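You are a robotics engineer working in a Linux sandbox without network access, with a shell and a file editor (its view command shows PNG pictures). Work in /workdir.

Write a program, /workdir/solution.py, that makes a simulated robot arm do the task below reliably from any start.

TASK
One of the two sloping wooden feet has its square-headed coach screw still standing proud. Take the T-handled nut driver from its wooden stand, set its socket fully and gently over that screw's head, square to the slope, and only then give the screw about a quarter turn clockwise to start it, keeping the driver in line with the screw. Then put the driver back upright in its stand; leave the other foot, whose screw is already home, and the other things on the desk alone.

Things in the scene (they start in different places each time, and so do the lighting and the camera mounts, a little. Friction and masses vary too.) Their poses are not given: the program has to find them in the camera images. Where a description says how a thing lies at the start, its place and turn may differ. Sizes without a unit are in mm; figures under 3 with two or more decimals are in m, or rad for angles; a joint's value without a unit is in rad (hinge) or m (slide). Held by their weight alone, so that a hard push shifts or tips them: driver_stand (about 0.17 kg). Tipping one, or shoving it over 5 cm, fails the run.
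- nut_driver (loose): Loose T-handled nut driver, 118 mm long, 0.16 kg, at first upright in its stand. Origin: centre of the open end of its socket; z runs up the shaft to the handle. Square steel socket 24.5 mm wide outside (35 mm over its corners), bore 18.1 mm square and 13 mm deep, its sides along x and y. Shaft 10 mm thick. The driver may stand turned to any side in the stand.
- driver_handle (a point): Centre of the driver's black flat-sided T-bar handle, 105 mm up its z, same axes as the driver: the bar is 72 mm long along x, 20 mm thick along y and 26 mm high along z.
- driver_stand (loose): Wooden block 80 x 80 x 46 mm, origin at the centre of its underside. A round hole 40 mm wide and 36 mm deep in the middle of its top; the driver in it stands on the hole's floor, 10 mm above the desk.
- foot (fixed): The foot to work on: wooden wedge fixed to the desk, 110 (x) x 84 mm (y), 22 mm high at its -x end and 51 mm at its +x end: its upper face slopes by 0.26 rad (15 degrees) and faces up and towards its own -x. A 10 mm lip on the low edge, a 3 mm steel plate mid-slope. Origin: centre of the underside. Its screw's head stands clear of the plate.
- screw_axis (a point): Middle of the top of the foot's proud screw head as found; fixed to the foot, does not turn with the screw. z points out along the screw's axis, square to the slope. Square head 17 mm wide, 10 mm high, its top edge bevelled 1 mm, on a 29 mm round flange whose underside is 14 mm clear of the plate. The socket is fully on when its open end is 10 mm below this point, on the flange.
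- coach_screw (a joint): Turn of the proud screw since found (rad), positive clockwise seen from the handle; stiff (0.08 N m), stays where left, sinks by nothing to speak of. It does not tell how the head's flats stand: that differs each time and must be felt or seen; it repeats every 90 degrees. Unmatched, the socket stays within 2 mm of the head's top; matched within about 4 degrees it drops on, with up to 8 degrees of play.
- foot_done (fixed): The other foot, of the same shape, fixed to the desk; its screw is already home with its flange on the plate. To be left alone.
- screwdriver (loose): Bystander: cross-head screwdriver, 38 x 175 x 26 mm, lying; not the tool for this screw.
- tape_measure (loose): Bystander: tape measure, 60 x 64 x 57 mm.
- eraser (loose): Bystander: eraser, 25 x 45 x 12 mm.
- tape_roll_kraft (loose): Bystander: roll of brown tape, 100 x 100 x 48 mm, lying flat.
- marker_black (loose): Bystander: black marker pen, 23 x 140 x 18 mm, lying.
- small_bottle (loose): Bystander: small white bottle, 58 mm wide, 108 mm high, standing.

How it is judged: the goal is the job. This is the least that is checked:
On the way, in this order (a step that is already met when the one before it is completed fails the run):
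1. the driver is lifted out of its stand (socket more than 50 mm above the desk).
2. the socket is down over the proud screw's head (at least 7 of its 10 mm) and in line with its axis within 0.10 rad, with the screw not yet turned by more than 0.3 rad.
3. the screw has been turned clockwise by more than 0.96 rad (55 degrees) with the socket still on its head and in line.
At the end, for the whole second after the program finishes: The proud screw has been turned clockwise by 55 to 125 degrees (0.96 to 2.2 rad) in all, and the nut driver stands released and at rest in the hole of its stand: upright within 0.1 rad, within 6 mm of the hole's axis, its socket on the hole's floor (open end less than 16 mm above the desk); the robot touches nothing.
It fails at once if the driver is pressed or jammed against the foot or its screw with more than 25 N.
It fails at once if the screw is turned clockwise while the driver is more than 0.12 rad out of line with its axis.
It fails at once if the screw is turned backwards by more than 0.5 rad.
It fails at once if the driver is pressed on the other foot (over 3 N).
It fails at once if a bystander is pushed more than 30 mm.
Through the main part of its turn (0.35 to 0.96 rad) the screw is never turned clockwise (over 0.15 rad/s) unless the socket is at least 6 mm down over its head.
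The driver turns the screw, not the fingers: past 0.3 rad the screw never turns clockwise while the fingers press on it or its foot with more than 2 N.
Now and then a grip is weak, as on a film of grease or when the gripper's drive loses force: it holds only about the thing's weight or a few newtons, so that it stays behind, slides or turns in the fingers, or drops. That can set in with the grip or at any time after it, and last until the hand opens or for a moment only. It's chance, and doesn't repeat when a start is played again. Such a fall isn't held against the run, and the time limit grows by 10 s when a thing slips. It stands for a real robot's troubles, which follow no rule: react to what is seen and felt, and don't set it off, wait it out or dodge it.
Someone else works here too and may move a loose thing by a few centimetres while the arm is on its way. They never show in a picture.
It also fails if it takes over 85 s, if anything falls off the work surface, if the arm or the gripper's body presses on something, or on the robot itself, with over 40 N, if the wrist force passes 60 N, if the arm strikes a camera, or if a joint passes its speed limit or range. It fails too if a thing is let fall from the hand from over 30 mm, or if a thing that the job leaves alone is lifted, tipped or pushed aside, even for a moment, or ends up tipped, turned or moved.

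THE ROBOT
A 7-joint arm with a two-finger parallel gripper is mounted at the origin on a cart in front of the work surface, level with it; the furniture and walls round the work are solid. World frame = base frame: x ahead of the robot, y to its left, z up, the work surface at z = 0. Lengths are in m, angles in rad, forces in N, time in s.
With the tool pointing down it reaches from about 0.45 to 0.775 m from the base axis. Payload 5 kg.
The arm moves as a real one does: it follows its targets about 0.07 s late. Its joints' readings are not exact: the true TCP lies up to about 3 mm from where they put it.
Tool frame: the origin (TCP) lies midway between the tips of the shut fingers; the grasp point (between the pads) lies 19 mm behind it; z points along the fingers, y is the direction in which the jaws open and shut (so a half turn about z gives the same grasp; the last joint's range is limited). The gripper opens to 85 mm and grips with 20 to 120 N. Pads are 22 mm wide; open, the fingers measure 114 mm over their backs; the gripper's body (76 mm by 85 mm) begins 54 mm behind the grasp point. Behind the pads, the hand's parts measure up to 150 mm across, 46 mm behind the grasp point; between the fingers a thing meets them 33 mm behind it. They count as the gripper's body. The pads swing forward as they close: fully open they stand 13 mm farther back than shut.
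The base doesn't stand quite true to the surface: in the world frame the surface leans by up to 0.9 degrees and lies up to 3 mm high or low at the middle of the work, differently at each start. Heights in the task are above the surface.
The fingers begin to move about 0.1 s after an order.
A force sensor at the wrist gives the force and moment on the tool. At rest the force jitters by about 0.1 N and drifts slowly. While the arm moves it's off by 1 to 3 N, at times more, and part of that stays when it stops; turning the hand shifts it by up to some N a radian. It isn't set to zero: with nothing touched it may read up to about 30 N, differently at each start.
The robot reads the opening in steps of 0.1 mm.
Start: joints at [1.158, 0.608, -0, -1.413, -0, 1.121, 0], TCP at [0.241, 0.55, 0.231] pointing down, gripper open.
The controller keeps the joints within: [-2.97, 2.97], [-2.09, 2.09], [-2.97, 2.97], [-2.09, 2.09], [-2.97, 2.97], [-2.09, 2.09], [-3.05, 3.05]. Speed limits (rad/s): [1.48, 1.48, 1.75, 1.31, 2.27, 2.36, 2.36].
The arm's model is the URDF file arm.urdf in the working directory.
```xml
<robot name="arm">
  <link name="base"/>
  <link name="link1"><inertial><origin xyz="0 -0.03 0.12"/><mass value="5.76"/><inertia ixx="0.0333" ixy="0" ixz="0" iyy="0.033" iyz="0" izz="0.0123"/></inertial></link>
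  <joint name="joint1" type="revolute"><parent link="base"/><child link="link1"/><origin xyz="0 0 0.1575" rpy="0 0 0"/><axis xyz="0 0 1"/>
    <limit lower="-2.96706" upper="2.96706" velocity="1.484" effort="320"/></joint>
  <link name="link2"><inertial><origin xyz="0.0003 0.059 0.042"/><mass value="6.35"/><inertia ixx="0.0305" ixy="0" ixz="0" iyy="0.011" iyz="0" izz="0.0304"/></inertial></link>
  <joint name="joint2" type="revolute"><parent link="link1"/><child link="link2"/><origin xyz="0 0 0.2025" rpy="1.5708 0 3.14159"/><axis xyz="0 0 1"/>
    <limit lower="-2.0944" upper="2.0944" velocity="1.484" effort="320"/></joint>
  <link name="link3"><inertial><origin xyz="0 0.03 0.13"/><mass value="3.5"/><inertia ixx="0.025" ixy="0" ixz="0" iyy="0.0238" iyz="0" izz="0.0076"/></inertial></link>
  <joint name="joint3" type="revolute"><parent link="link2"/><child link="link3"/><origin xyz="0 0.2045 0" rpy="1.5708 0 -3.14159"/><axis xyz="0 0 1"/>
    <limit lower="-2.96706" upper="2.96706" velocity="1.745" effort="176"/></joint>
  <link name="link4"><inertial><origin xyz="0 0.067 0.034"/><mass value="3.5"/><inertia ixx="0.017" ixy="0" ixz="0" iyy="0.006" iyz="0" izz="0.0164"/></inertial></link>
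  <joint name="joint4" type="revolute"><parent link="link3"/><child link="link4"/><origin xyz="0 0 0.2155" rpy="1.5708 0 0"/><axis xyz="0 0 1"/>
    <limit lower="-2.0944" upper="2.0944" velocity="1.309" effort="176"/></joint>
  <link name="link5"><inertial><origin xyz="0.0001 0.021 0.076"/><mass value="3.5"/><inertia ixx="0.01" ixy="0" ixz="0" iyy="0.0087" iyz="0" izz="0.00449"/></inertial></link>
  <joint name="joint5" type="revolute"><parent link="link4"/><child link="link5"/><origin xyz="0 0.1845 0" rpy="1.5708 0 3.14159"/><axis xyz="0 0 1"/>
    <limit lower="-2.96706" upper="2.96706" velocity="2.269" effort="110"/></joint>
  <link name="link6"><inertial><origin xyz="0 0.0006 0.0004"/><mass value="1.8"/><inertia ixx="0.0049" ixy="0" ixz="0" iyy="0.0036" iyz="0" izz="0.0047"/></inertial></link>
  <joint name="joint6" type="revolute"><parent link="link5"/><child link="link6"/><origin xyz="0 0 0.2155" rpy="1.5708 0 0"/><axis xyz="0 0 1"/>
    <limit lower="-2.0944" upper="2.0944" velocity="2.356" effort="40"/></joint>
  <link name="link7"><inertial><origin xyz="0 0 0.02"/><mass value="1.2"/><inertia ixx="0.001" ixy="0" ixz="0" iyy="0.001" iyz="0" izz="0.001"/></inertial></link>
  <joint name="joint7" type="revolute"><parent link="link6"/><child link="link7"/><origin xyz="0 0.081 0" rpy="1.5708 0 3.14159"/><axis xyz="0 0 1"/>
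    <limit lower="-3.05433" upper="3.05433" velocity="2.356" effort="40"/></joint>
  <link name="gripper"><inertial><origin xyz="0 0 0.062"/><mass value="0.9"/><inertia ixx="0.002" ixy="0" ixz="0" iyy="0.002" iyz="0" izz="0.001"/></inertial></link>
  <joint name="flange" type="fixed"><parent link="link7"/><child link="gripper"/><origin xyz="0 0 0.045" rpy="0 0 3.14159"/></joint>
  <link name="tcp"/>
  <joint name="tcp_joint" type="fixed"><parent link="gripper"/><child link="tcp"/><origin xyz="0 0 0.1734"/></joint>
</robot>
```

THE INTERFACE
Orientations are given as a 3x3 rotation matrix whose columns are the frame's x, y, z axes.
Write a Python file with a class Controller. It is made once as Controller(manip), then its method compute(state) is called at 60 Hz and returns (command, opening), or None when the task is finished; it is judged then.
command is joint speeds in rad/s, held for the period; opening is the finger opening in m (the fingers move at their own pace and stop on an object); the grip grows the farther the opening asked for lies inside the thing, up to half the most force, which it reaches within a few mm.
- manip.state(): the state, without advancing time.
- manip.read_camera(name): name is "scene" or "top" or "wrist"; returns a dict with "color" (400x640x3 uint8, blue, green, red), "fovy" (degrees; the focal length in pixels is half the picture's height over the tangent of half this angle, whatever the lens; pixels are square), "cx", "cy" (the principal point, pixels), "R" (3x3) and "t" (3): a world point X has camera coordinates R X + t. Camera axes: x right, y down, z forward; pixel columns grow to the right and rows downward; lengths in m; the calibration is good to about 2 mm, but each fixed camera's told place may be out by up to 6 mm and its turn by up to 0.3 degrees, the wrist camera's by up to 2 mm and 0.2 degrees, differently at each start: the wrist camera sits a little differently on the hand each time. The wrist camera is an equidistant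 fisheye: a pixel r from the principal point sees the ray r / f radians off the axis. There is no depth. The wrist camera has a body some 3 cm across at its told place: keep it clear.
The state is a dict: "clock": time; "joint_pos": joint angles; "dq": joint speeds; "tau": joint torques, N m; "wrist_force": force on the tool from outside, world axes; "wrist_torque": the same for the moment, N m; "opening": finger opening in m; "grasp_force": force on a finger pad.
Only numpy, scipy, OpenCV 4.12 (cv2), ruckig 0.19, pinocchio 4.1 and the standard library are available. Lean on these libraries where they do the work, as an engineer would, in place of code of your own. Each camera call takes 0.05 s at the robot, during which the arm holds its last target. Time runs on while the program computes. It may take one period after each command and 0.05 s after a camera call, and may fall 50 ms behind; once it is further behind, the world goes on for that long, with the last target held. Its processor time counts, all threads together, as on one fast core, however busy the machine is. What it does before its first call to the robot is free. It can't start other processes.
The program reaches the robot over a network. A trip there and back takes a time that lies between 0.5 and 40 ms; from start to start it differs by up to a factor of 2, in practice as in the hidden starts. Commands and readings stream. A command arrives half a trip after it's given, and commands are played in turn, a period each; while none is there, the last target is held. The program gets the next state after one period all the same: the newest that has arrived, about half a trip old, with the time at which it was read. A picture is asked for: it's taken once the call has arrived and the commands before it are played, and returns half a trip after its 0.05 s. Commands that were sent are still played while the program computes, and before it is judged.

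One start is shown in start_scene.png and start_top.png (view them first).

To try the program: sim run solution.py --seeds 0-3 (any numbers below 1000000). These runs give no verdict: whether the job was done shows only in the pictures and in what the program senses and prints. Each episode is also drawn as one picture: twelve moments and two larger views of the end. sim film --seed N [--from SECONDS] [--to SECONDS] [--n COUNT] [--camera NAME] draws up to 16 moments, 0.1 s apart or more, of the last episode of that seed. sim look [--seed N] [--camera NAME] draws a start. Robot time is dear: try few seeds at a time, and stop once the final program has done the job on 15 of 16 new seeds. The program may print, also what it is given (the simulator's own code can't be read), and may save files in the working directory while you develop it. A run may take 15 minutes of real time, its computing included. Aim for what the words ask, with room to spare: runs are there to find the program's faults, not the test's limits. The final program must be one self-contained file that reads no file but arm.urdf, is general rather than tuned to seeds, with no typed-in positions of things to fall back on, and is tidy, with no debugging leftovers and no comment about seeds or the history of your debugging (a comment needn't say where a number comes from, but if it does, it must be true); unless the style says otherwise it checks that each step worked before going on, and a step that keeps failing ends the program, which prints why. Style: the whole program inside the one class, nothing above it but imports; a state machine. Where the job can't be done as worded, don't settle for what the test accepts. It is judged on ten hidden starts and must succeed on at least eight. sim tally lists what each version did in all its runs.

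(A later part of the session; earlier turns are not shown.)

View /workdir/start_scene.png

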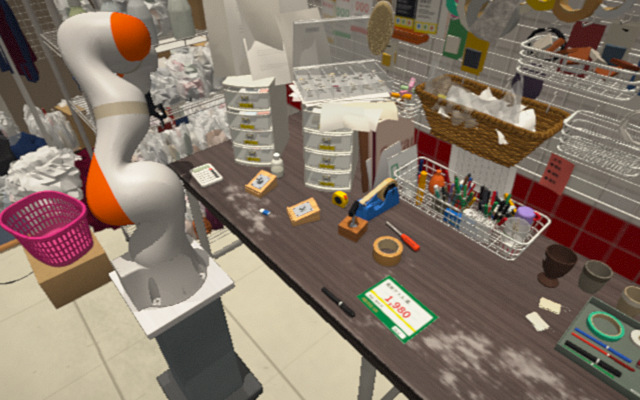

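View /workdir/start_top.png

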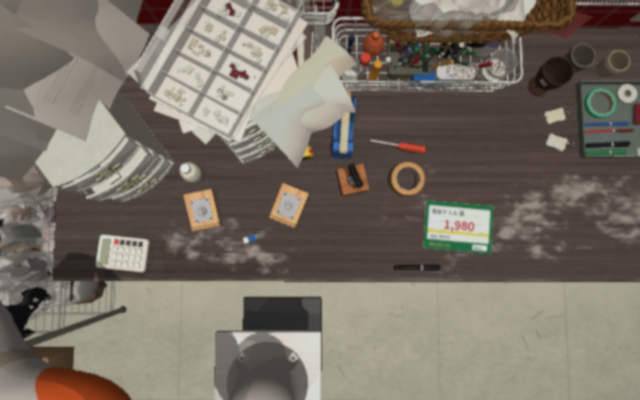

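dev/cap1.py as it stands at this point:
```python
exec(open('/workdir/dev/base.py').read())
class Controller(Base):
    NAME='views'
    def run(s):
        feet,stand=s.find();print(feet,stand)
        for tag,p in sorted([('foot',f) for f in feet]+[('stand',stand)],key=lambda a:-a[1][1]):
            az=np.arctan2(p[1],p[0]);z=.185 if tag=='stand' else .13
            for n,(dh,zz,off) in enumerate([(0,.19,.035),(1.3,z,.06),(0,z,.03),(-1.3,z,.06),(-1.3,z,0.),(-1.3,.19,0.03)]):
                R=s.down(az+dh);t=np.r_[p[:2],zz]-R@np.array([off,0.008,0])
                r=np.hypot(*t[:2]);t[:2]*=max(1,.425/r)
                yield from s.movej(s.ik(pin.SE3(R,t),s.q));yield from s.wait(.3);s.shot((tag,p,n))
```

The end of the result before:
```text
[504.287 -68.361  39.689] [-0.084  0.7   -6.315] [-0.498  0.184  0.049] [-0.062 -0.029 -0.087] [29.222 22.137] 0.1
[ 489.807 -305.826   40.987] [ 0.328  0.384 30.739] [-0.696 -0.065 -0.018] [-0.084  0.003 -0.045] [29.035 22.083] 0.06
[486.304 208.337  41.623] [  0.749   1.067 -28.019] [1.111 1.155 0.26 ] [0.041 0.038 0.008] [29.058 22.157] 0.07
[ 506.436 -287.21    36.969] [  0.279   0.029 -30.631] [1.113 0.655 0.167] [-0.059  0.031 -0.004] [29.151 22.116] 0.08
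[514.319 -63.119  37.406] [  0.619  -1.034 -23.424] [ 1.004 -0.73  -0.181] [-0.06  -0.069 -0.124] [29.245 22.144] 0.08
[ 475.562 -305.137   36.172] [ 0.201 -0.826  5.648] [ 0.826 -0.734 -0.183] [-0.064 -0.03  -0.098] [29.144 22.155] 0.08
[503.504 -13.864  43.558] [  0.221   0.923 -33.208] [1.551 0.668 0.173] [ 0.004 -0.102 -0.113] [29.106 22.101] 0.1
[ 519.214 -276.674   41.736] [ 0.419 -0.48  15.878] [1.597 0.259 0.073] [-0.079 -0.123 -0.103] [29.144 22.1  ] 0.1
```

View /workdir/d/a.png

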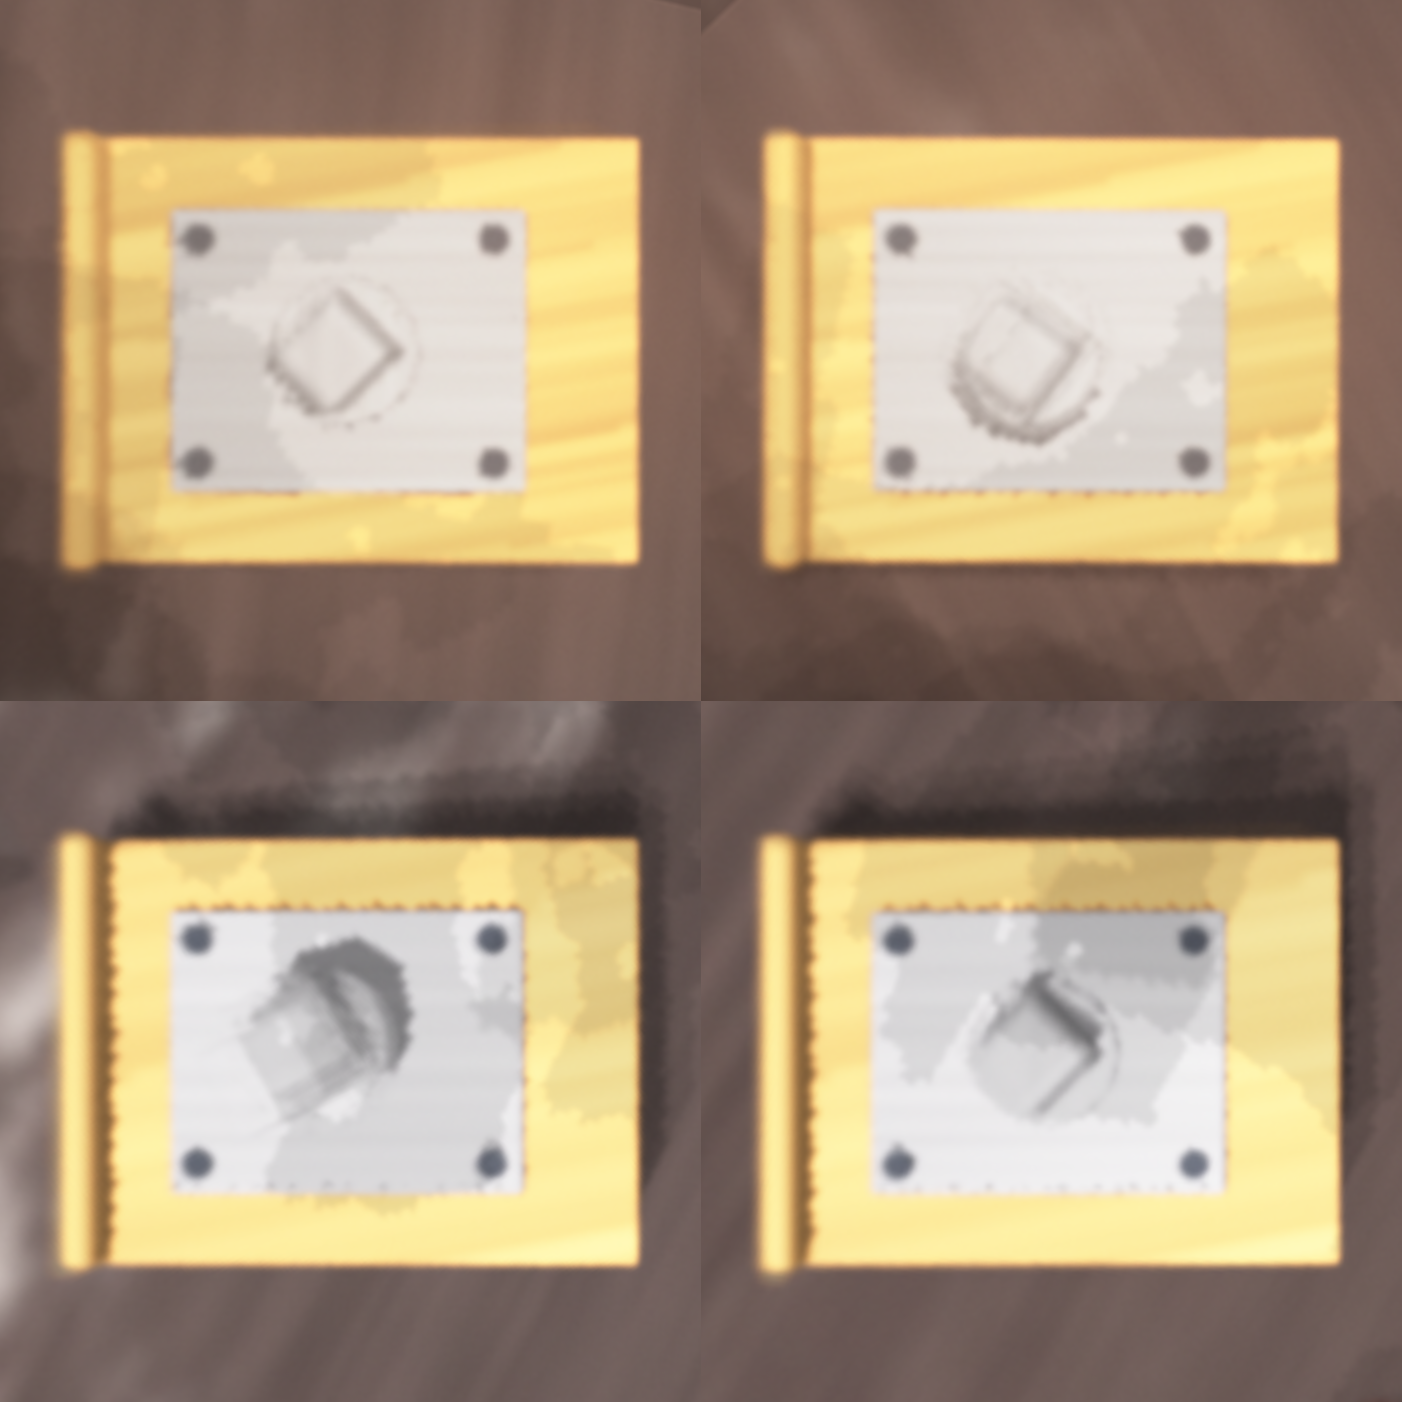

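```bash
cd /workdir; cat > dev/cap2.py <<'E'
exec(open('/workdir/dev/base.py').read())
class Controller(Base):
    NAME='obl'
    def run(s):
        feet,stand=s.find()
        for tag,p in sorted([('foot',f) for f in feet]+[('stand',stand)],key=lambda a:-a[1][1]):
            az=np.arctan2(p[1],p[0]);z=.175
            for n,(dh,lat,off) in enumerate([(0,.13,.04),(0,0,.03),(0,-.13,.04)] if tag=='foot' else [(0,.10,.04),(0,0,.0),(0,-.10,.04)]):
                R=s.down(az+dh);t=np.r_[p[:2],z]-R@np.array([off,0.016+lat,0])
                r=np.hypot(*t[:2]);t[:2]*=np.clip(r,.425,.49)/r
                yield from s.movej(s.ik(pin.SE3(R,t),s.q));yield from s.wait(.25);s.shot((tag,p,n))
E
sim run dev/cap2.py --seeds 2,3,5,6,8 | grep -v drawn
cat > dev/m7.py <<'E'
exec(open('dev/g.py').read())
ims=[];im2=[]
for f in sorted(glob.glob('d/obl_*')):
    S,L=pickle.load(open(f,'rb'))
    for c in S[1:]:
        p=c['tag'][1].copy();foot=c['tag'][0]=='foot';p[2]=.05 if foot else .075
        o=-c['R'].T@c['t'];z=p-o;z/=np.linalg.norm(z);x=np.cross(z,[1,0,0]);x/=np.linalg.norm(x)
        im=rect(c,np.c_[x,np.cross(z,x),z],p,.045 if foot else .08,.0003 if foot else .0005)[0]
        (ims if foot else im2).append(im)
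cv2.imwrite('d/a.png',grid(ims,6));cv2.imwrite('d/b.png',grid(im2,6))
E
python dev/m7.py
```

View /workdir/d/a.png

View /workdir/d/b.png

```text
seed 2: ran (11.42 s)
  peaks (forces smoothed over 0.04 s; joint_speed as a share of its limit): {'wrist_N': 3.93, 'joint_speed': 0.6}
seed 3: ran (11.58 s)
  peaks (forces smoothed over 0.04 s; joint_speed as a share of its limit): {'wrist_N': 3.83, 'joint_speed': 0.6}
seed 5: ran (11.57 s)
  peaks (forces smoothed over 0.04 s; joint_speed as a share of its limit): {'wrist_N': 3.94, 'joint_speed': 0.6}
seed 6: ran (11.49 s)
  peaks (forces smoothed over 0.04 s; joint_speed as a share of its limit): {'wrist_N': 3.91, 'joint_speed': 0.6}
seed 8: ran (11.44 s)
  peaks (forces smoothed over 0.04 s; joint_speed as a share of its limit): {'wrist_N': 4.47, 'joint_speed': 0.6}
5 run
```

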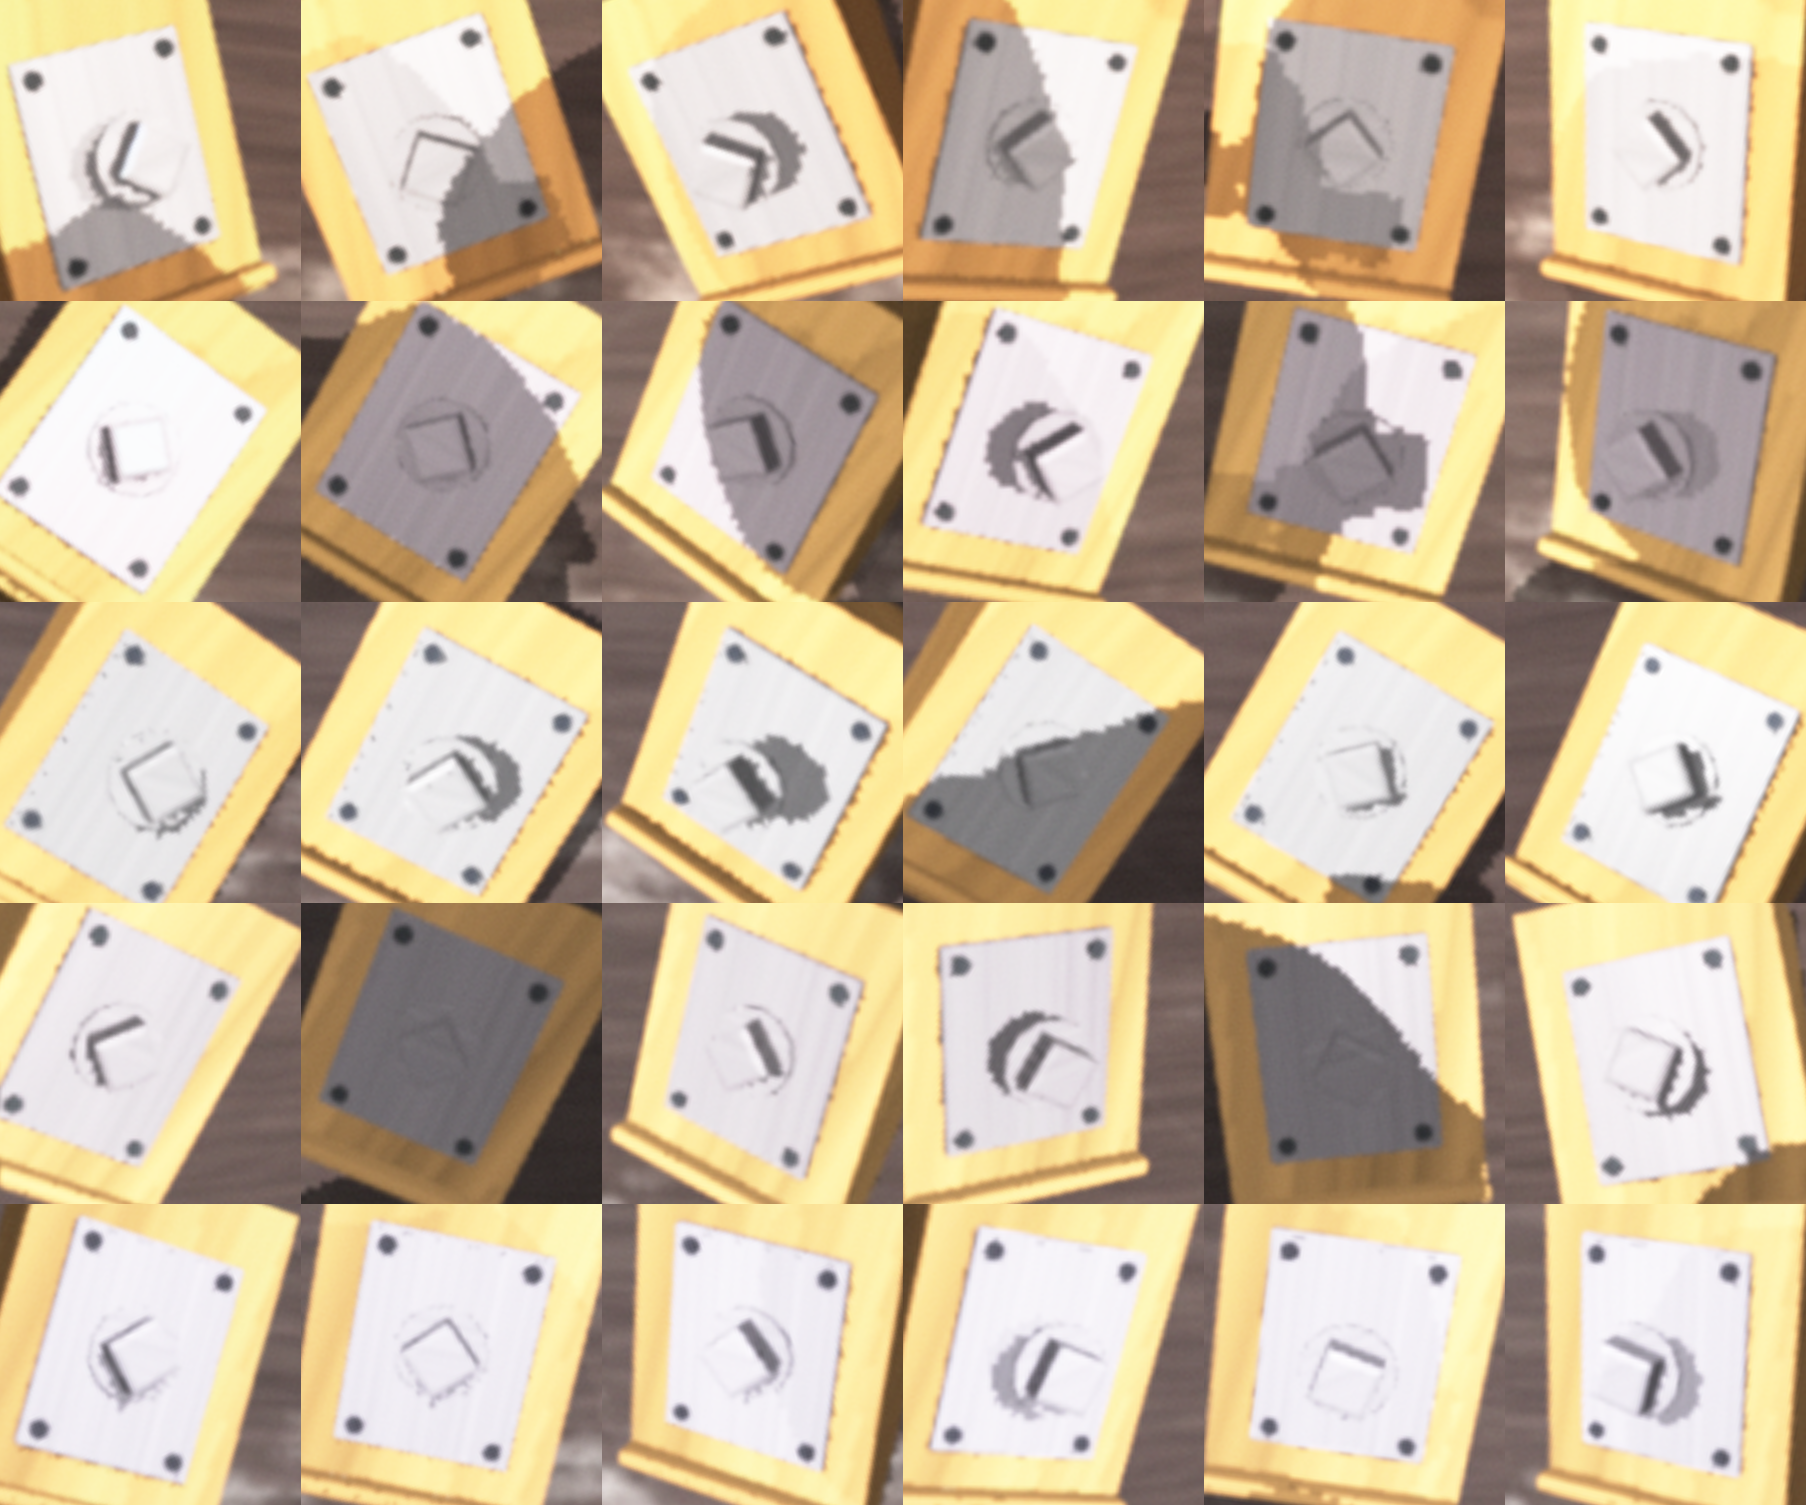

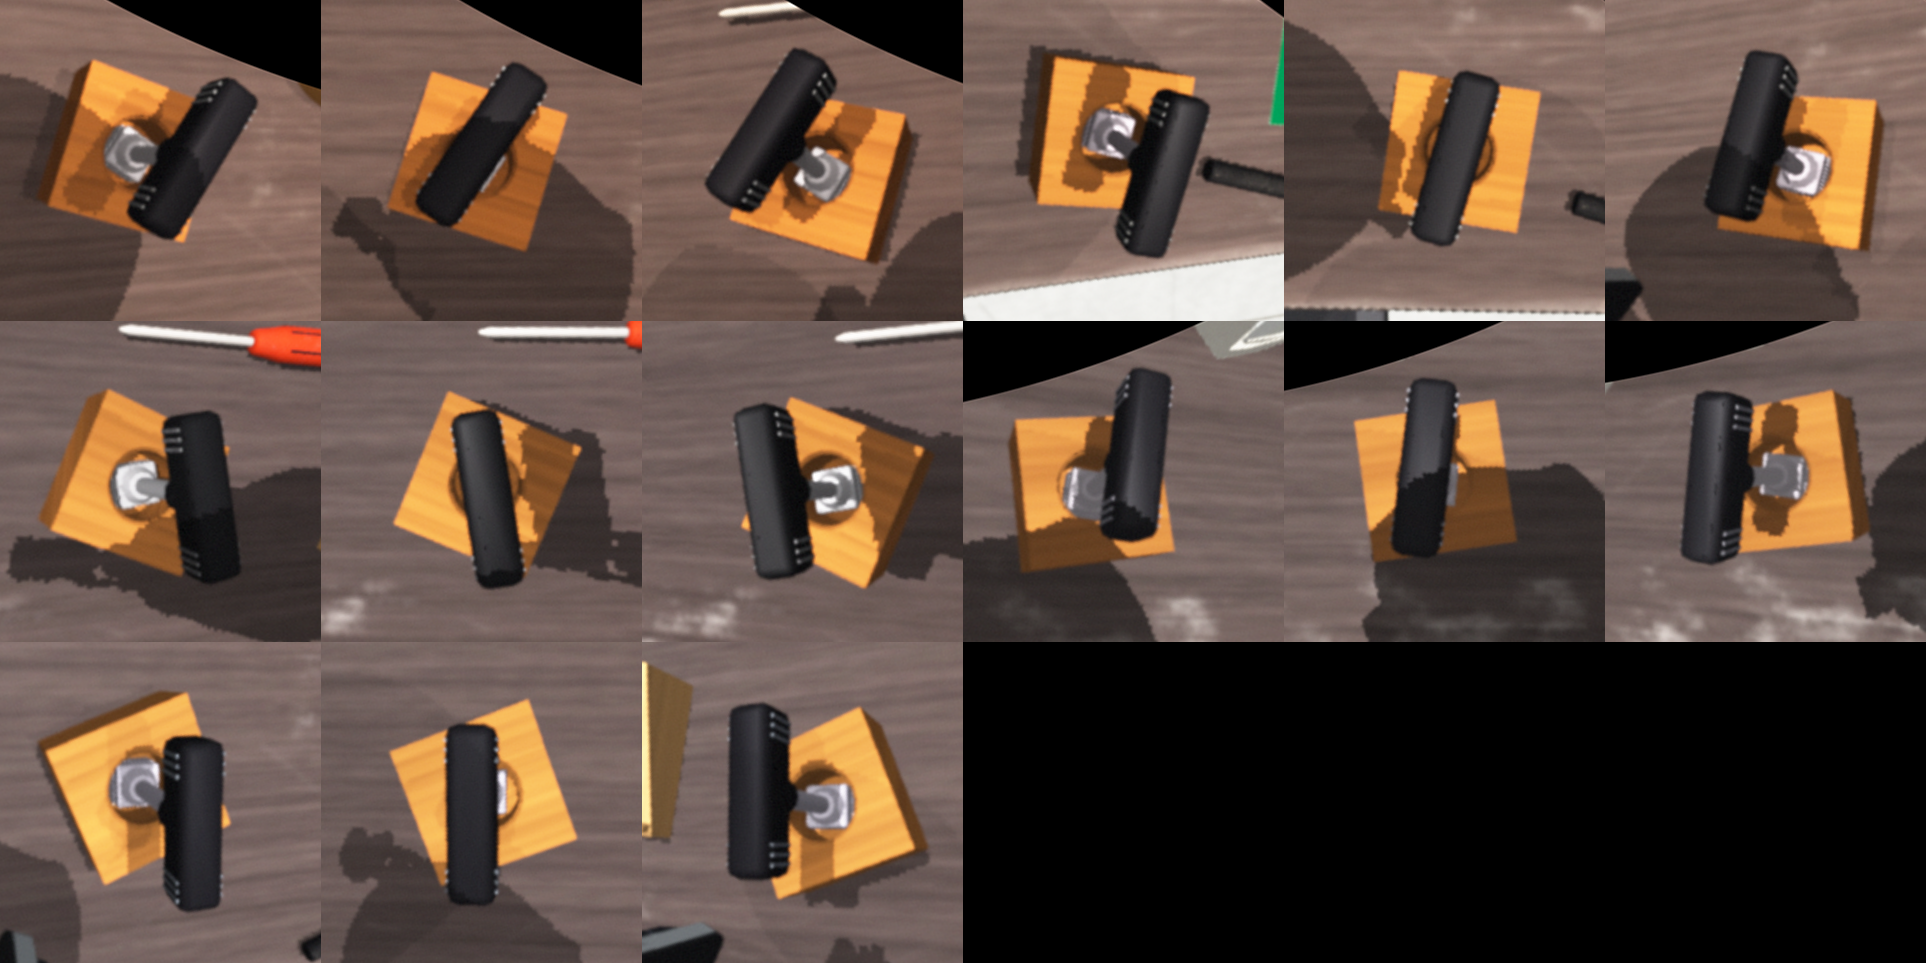

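```bash
cd /workdir; cat > dev/vis.py <<'E'
import itertools
from types import SimpleNamespace
import cv2, numpy as np, pinocchio as pin
from scipy.optimize import least_squares
class Vis:
    SLOPE=0.2618
    def __init__(self):
        self.mount=np.zeros(6)
        self.build_shapes()

    @staticmethod
    def pose(position=(0, 0, 0), roll=0.0, pitch=0.0, yaw=0.0):
        return pin.SE3(pin.rpy.rpyToMatrix(roll, pitch, yaw), np.array(position, float))

    @staticmethod
    def step(twist):
        return pin.SE3(pin.exp3(np.array(twist[3:], float)), np.array(twist[:3], float))

    @staticmethod
    def place(pose, points):
        return points @ pose.rotation.T + pose.translation

    def build_shapes(self):
        def box(half_x, half_y, low, high):
            return np.array(list(itertools.product((-half_x, half_x), (-half_y, half_y), (low, high))))

        def ring(radius, x, y, z, count=12):
            a = np.linspace(0, 2 * np.pi, count, endpoint=False)
            return np.c_[x + radius * np.cos(a), y + radius * np.sin(a), np.full(count, z)]

        def part(corners, look, spacing):
            return SimpleNamespace(corners=corners, look=look, spacing=spacing)

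        face = np.array([[x, y, -0.003] for x in (-0.057, 0.057) for y in (-0.042, 0.042)])
        lip = box(0.004, 0.042, -0.003, 0.007) - [0.053, 0, 0]
        base = face + np.outer([0.022, 0.022, 0.0513, 0.0513], [-np.sin(self.SLOPE), 0, -np.cos(self.SLOPE)])
        self.foot_shape = [part(np.r_[face, lip, base], "wood", 0.005),
                           part(box(0.035, 0.028, -0.003, 0.0), "steel", 0.003)]
        self.foot_shape += [part(ring(0.003, x, y, 0.0003), "dark", 0.002)
                            for x in (-0.029, 0.029) for y in (-0.022, 0.022)]
        self.stand_shape = [part(box(0.04, 0.04, 0.0, 0.046), "wood", 0.003)]
        r=self.ROUND=0.005
        ball = np.concatenate([ring(r * np.cos(a), 0, 0, r * np.sin(a), 16) for a in np.linspace(-np.pi / 2, np.pi / 2, 9)])
        handle = (box(0.036 - r, 0.010 - r, 0.092 + r, 0.118 - r)[:, None] + ball).reshape(-1, 3)
        self.driver_shape = [part(handle, "dark", 0.002), part(box(0.01225, 0.01225, 0.0, 0.02), "steel", 0.002)]

    def make_view(self, shot, hand=None):
        blue, _, red = cv2.split(shot["color"].astype(np.float32))
        warmth = (red - blue) / (red + blue + 10)
        looks = {"wood": (warmth, red - blue), "steel": (-warmth, blue - red),
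                 "dark": (-0.3 * np.log(red + 5), -red)}
        return SimpleNamespace(
            color=shot["color"], looks=looks, hand=hand, centre=np.array([shot["cx"], shot["cy"]]),
            focal=len(red) / 2 / np.tan(np.radians(shot["fovy"]) / 2),
            told=pin.SE3(np.array(shot["R"]), np.array(shot["t"])))

    def camera(self, view, mount=None):
        if view.hand is None:
            return view.told
        return self.step(self.mount if mount is None else mount) * view.told

    @staticmethod
    def pixels(view, points):
        if view.hand is None:
            scale = 1 / points[..., 2]
        else:
            radius = np.hypot(points[..., 0], points[..., 1]) + 1e-12
            scale = np.arctan2(radius, points[..., 2]) / radius
        return view.centre + view.focal * scale[..., None] * points[..., :2]

    @staticmethod
    def sample(image, pixels):
        return cv2.remap(image, pixels.astype(np.float32), None, cv2.INTER_LINEAR, borderMode=cv2.BORDER_REPLICATE)

    def outline(self, view, to_camera, part):
        seen = self.place(to_camera, part.corners)
        flat = (seen[:, :2] / seen[:, 2:]).astype(np.float32)
        loop = part.corners[cv2.convexHull(flat, returnPoints=False).ravel()]
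        sides = np.roll(loop, -1, 0) - loop
        ends = np.cumsum(np.linalg.norm(sides, axis=1))
        along = np.arange(part.spacing / 2, ends[-1], part.spacing)
        side = np.searchsorted(ends, along)
        tangents = sides[side] / np.linalg.norm(sides[side], axis=1)[:, None]
        points = loop[side] + sides[side] - (ends[side] - along)[:, None] * tangents
        at = self.pixels(view, self.place(to_camera, points))
        ahead = self.pixels(view, self.place(to_camera, points + 1e-4 * tangents)) - at
        normals = np.c_[ahead[:, 1], -ahead[:, 0]] / np.linalg.norm(ahead, axis=1)[:, None]
        return points, at, normals

    def cover(self, view, solids):
        mask = np.zeros(view.color.shape[:2], np.uint8)
        for pose, part in solids:
            at = self.outline(view, self.camera(view) * pose, part)[1]
            cv2.fillPoly(mask, [np.round(at).astype(np.int32)], 255)
        return cv2.dilate(mask, np.ones((5, 5), np.uint8))

    def match_edges(self, view, pose, part, reach, hidden=None):
        points, at, normals = self.outline(view, self.camera(view) * pose, part)
        offsets = np.arange(-reach - 2, reach + 2.1, 0.5)
        lines = at[:, None] + offsets[:, None] * normals[:, None]
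        steady, linear = (-np.gradient(self.sample(image, lines), 0.5, axis=1) for image in view.looks[part.look])
        steady = steady * (np.abs(offsets) <= reach) * (1 - 0.5 * (offsets / (reach + 2)) ** 2)
        near = np.abs(offsets - offsets[steady.argmax(1)][:, None]) <= 1.5
        weight = near * np.maximum(linear, 0) ** 2 + 1e-9 * near
        found = at + normals * ((weight @ offsets) / weight.sum(1))[:, None]
        visible = np.all((at > 3) & (at < np.array(view.color.shape[1::-1]) - 4), axis=1)
        if hidden is not None:
            visible &= self.sample(hidden, at[None])[0] == 0
        good = visible & (steady.max(1) > 0.02)
        return SimpleNamespace(view=view, points=points[good], found=found[good], normals=normals[good], sought=visible.sum())

    def fit(self, views, shape, guess, spread, reaches=(12, 6, 3, 2), hidden=lambda view,pose,part: None, calibrate=False):
        spread = np.r_[spread, [0.0012] * 3 + [0.002] * 3 if calibrate else []]
        def unpack(x):
            x = x * spread
            return guess * self.step(x[:6]), x[6:] if calibrate else self.mount
        def misses(x):
            pose, mount = unpack(x)
            to_camera = {id(v): self.camera(v, mount) * pose for v in views}
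            return np.concatenate([np.sum((self.pixels(e.view, self.place(to_camera[id(e.view)], e.points)) - e.found) * e.normals, 1) for e in edges])
        def cost(x):
            miss = misses(x) / (0.25 * reach)
            return np.r_[0.5*np.sign(miss) * np.sqrt(np.log1p(miss ** 2)), x]
        x = np.r_[np.zeros(6), self.mount / spread[6:] if calibrate else []]
        for reach in reaches:
            pose, self.mount = unpack(x)
            edges = [self.match_edges(v, pose, p, reach, hidden(v,pose,p)) for v in views for p in shape]
            x = least_squares(cost, x, method="lm", ftol=1e-3, xtol=1e-3).x
        pose, self.mount = unpack(x)
        self.edges=edges;self.miss=misses(x)
        return pose, np.sum(np.abs(misses(x)) < 0.8) / max(1, sum(e.sought for e in edges))

    def plan_view(self, view, image, centre, half, cell):
        x, y = (np.arange(-h, h + cell / 2, cell) for h in half)
        grid = np.stack(np.meshgrid(x, y, [0.0]), -1)[:, :, 0] + centre
        return self.sample(image, self.pixels(view, self.place(self.camera(view), grid))), grid

    def match_template(self, plan, grid, template, yaws, count=1):
        cell = grid[0, 1, 0] - grid[0, 0, 0]
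        n = int(0.08 / cell)
        x, y = np.meshgrid(*[np.arange(-n, n + 1) * cell] * 2)
        scores = []
        for yaw in yaws:
            kernel = template(np.abs(x * np.cos(yaw) + y * np.sin(yaw)), np.abs(y * np.cos(yaw) - x * np.sin(yaw))).astype(np.float32)
            scores.append(cv2.filter2D(plan, -1, kernel / kernel[kernel > 0].sum(), borderType=cv2.BORDER_CONSTANT))
        best, turn = np.max(scores, 0), np.argmax(scores, 0)
        found = []
        for _ in range(count):
            i = np.unravel_index(best.argmax(), best.shape)
            found.append((self.pose(grid[i], yaw=yaws[turn[i]]), best[i]))
            best[np.linalg.norm(grid - grid[i], axis=2) < 0.08] = -1
        return found

    @staticmethod
    def foot_template(x, y):
        inside = np.maximum(x - 0.056, y - 0.043)
        return np.select([(x < 0.034) & (y < 0.028), inside < 0, inside < 0.012], [-1.0, 1.0, -1.0])

    @staticmethod
    def stand_template(x, y):
        inside = np.maximum(x, y) - 0.041
        return np.select([np.hypot(x, y) < 0.015, inside < 0, inside < 0.012], [0.0, 1.0, -1.0])

    def wood_map(self, view, centre, half, cell, level):
        warmth, grid = self.plan_view(view, view.looks["wood"][0], centre, half, cell)
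        color = self.plan_view(view, view.color, centre, half, cell)[0].astype(np.float32)
        hue=(color[...,1]-color[...,0])/(color[...,2]-color[...,0]+1e-3)
        return warmth,hue,grid

    def head_scores(self, views, foot, top, turns):
        along = np.linspace(-0.0072, 0.0072, 9)
        total = np.zeros(len(turns))
        for view in views:
            to_camera = self.camera(view) * foot
            for quarter in range(4):
                a = turns + quarter * np.pi / 2
                out = np.c_[np.cos(a), np.sin(a), 0 * a][:, None]
                line = 0.0085 * out + along[:, None] * np.cross([0, 0, 1], out)
                upper, lower = (self.pixels(view, self.place(to_camera, line + [0, 0, top - z])) for z in (0.001, 0.010))
                tangent = upper[:, -1] - upper[:, 0]
                normal = (np.c_[tangent[:, 1], -tangent[:, 0]] / np.linalg.norm(tangent, axis=1)[:, None])[:, None]
                width = np.sum((upper - lower) * normal, 2).mean(1)
                dark = view.looks["dark"][0]
                for edge, inward in ((upper, -normal), (lower, normal)):
                    step = self.sample(dark, edge + inward) - self.sample(dark, edge - inward)
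                    step=step / np.sqrt(np.abs(step) + 0.01)
                    total += np.clip(width / 3, 0, 1) * (np.mean(step, 1)-0.5*np.std(step,1))
        return total / len(views)
E
cat > dev/t1.py <<'E'
exec(open('dev/g.py').read());exec(open('dev/vis.py').read());import time
def draw(v,c,k=3,half=100):
    es=[e for e in v.edges if e.view is c];m=np.concatenate([e.found for e in es]).mean(0).astype(int)
    im=cv2.resize(cv2.getRectSubPix(c.color,(2*half+1,)*2,m.astype(float)),None,fx=k,fy=k,interpolation=cv2.INTER_CUBIC);i=0
    for e in v.edges:
        if e.view is c:
            for p,r in zip(e.found,v.miss[i:]): cv2.circle(im,tuple(((p-m+half+.5)*k-.5).round().astype(int)),1,(0,200,0) if abs(r)<.8 else (0,0,255),-1)
        i+=len(e.found)
    return im
if __name__=='__main__':
  ims=[];hs=[]
  for f in sorted(glob.glob('d/views_*'))+sorted(glob.glob('d/obl_*')):
    S,L=pickle.load(open(f,'rb'));S=[c for c in S[1:] if c['tag'][0]=='foot'];n=len(S)//2
    for V in (S[:n],S[n:]):
        v=Vis();p=V[0]['tag'][1].copy();p[2]=.038;t0=time.process_time()
        V=[v.make_view(c,b.fk(c['q'])) for c in (V if n==3 else V[1:4])]
        w,h,g=v.wood_map(V[1],p,(.11,.11),.002,0)
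        (T,sc),=v.match_template(np.clip((w-.14)/.06,0,1),g,v.foot_template,np.radians(np.arange(-90,90,4)))
        res=[v.fit(V,v.foot_shape,T*v.pose(yaw=y,pitch=-v.SLOPE),[.01,.01,.005,.01,.01,.1]) for y in (0,np.pi)]
        T,q=v.fit(V,v.foot_shape,res[0][0],[.01,.01,.005,.01,.01,.1],(3,2),calibrate=True)
        print(round(sc,2),np.round([r[1] for r in res]+[q],2),T.translation*1e3,np.degrees(pin.rpy.matrixToRpy(T.rotation@pin.rpy.rpyToMatrix(0,v.SLOPE,0))),v.mount[:3]*1e3,np.degrees(v.mount[3:]),round(time.process_time()-t0,2))
        H=np.arange(.006,.034,.0005);th=np.radians(np.arange(90))
        sc=np.array([v.head_scores(V,T,h,th) for h in H]);i,j=np.unravel_index(sc.argmax(),sc.shape)
        print('     ',H[i].round(4),j,sc.max().round(2),sc[H<.016].max().round(2),sc[H>.023].max().round(2),[int(v.head_scores([c],T,H[i],th).argmax()) for c in V])
        hs.append(cv2.resize(np.clip(sc*400,0,255).astype('u1'),None,fx=3,fy=3));ims.append(draw(v,V[0]))
  cv2.imwrite('d/a.png',grid(ims[4:10],3));cv2.imwrite('d/b.png',grid(hs,6))
E
export OMP_NUM_THREADS=1; python dev/t1.py
```

View /workdir/d/a.png

```text
0.38 [0.54 0.26 0.79] [504.427 -68.471  40.089] [-0.194 -0.451 -6.12 ] [-0.653  0.282  0.077] [-0.016 -0.029 -0.009] 0.41
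      0.0115 45 0.64 0.64 -0.06 [45, 46, 45]
0.34 [0.61 0.3  0.78] [ 489.952 -305.909   40.524] [ 0.482 -0.722 30.994] [-0.65   0.215  0.068] [-0.018 -0.015 -0.013] 0.39
      0.0245 36 0.73 -0.11 0.73 [37, 35, 36]
0.85 [0.44 0.26 0.75] [486.415 208.511  42.224] [ -0.035  -1.072 -28.075] [1.097 0.64  0.155] [-0.031  0.013  0.073] 0.41
      0.024 62 0.81 -0.1 0.81 [61, 62, 61]
0.85 [0.5  0.25 0.8 ] [ 506.533 -287.153   37.105] [  0.393  -1.021 -30.571] [1.022 0.773 0.184] [-0.017  0.039  0.007] 0.29
      0.0105 45 0.74 0.74 -0.04 [45, 44, 44]
0.84 [0.57 0.23 0.81] [514.509 -63.341  37.312] [  0.497  -0.821 -23.32 ] [ 0.517 -0.426 -0.203] [0.019 0.013 0.027] 0.31
      0.013 45 0.33 0.33 0.01 [46, 44, 45]
0.86 [0.64 0.32 0.82] [ 475.792 -305.251   35.89 ] [ 0.254 -1.111  5.711] [ 0.564 -0.415 -0.185] [ 0.021  0.017 -0.01 ] 0.27
      0.026 58 0.25 -0.0 0.25 [57, 58, 57]
0.76 [0.47 0.27 0.78] [503.671 -13.89   43.862] [  0.095  -0.539 -33.077] [0.959 0.453 0.062] [-0.024  0.001  0.047] 0.34
      0.025 49 0.67 -0.04 0.67 [49, 49, 48]
0.87 [0.57 0.25 0.77] [ 519.439 -276.699   41.704] [ 0.353 -0.736 15.812] [0.927 0.481 0.15 ] [-0.013  0.027 -0.034] 0.31
      0.012 44 0.47 0.47 -0.04 [44, 44, 44]
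0.72 [0.8  0.27 0.79] [490.937 249.555  39.402] [ 0.111 -0.086 19.731] [-0.001  0.    -0.   ] [ 0.     0.013 -0.003] 0.28
      0.0255 54 0.83 0.18 0.83 [52, 54, 56]
0.6 [0.78 0.27 0.77] [477.572 -41.479  39.737] [-0.16   0.047 -8.764] [-0. -0. -0.] [-0.001  0.004  0.011] 0.3
      0.012 44 0.75 0.75 -0.03 [43, 44, 43]
0.82 [0.82 0.36 0.81] [521.665 238.791  42.838] [  0.525  -0.409 -31.392] [-0.001  0.001 -0.001] [ 0.003  0.014 -0.031] 0.23
      0.0115 44 0.58 0.58 0.0 [45, 45, 41]
0.79 [0.79 0.24 0.78] [475.885 -11.828  39.078] [  0.745  -0.175 -14.695] [0.002 0.    0.   ] [ 0.001 -0.026 -0.002] 0.22
      0.026 45 0.88 0.14 0.88 [44, 46, 44]
0.85 [0.84 0.33 0.84] [485.974 207.235  42.108] [  0.968  -0.935 -28.099] [-0.005  0.005 -0.007] [ 0.013  0.052 -0.044] 0.21
      0.025 62 0.81 0.02 0.81 [62, 62, 57]
0.86 [0.79 0.29 0.79] [ 505.53  -288.046   36.9  ] [  0.683  -0.518 -30.523] [ 0.002  0.001 -0.001] [ 0.002 -0.032  0.007] 0.31
      0.012 44 0.53 0.53 -0.08 [45, 45, 44]
0.86 [0.78 0.22 0.79] [514.85  -63.966  37.315] [  0.907  -1.003 -23.401] [ 0.003  0.002 -0.   ] [ 0.013 -0.022 -0.121] 0.38
      0.012 44 0.61 0.61 -0.02 [44, 47, 44]
0.81 [0.79 0.25 0.81] [ 475.678 -306.338   35.829] [ 0.415 -1.826  5.787] [ 0.012  0.005 -0.004] [ 0.018 -0.109 -0.067] 0.34
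      0.0255 60 0.61 0.08 0.61 [61, 59, 59]
0.74 [0.8  0.25 0.84] [504.517 210.377  44.963] [  0.031   0.403 -11.743] [ 0.003  0.001 -0.002] [-0.007 -0.004 -0.149] 0.23
      0.0115 44 0.68 0.68 -0.03 [45, 45, 43]
0.66 [0.78 0.28 0.8 ] [512.495 -64.258  44.128] [ 0.244  0.456 -8.599] [ 0.005  0.    -0.   ] [-0.009 -0.042 -0.135] 0.22
      0.026 77 0.94 0.14 0.94 [79, 76, 76]
```

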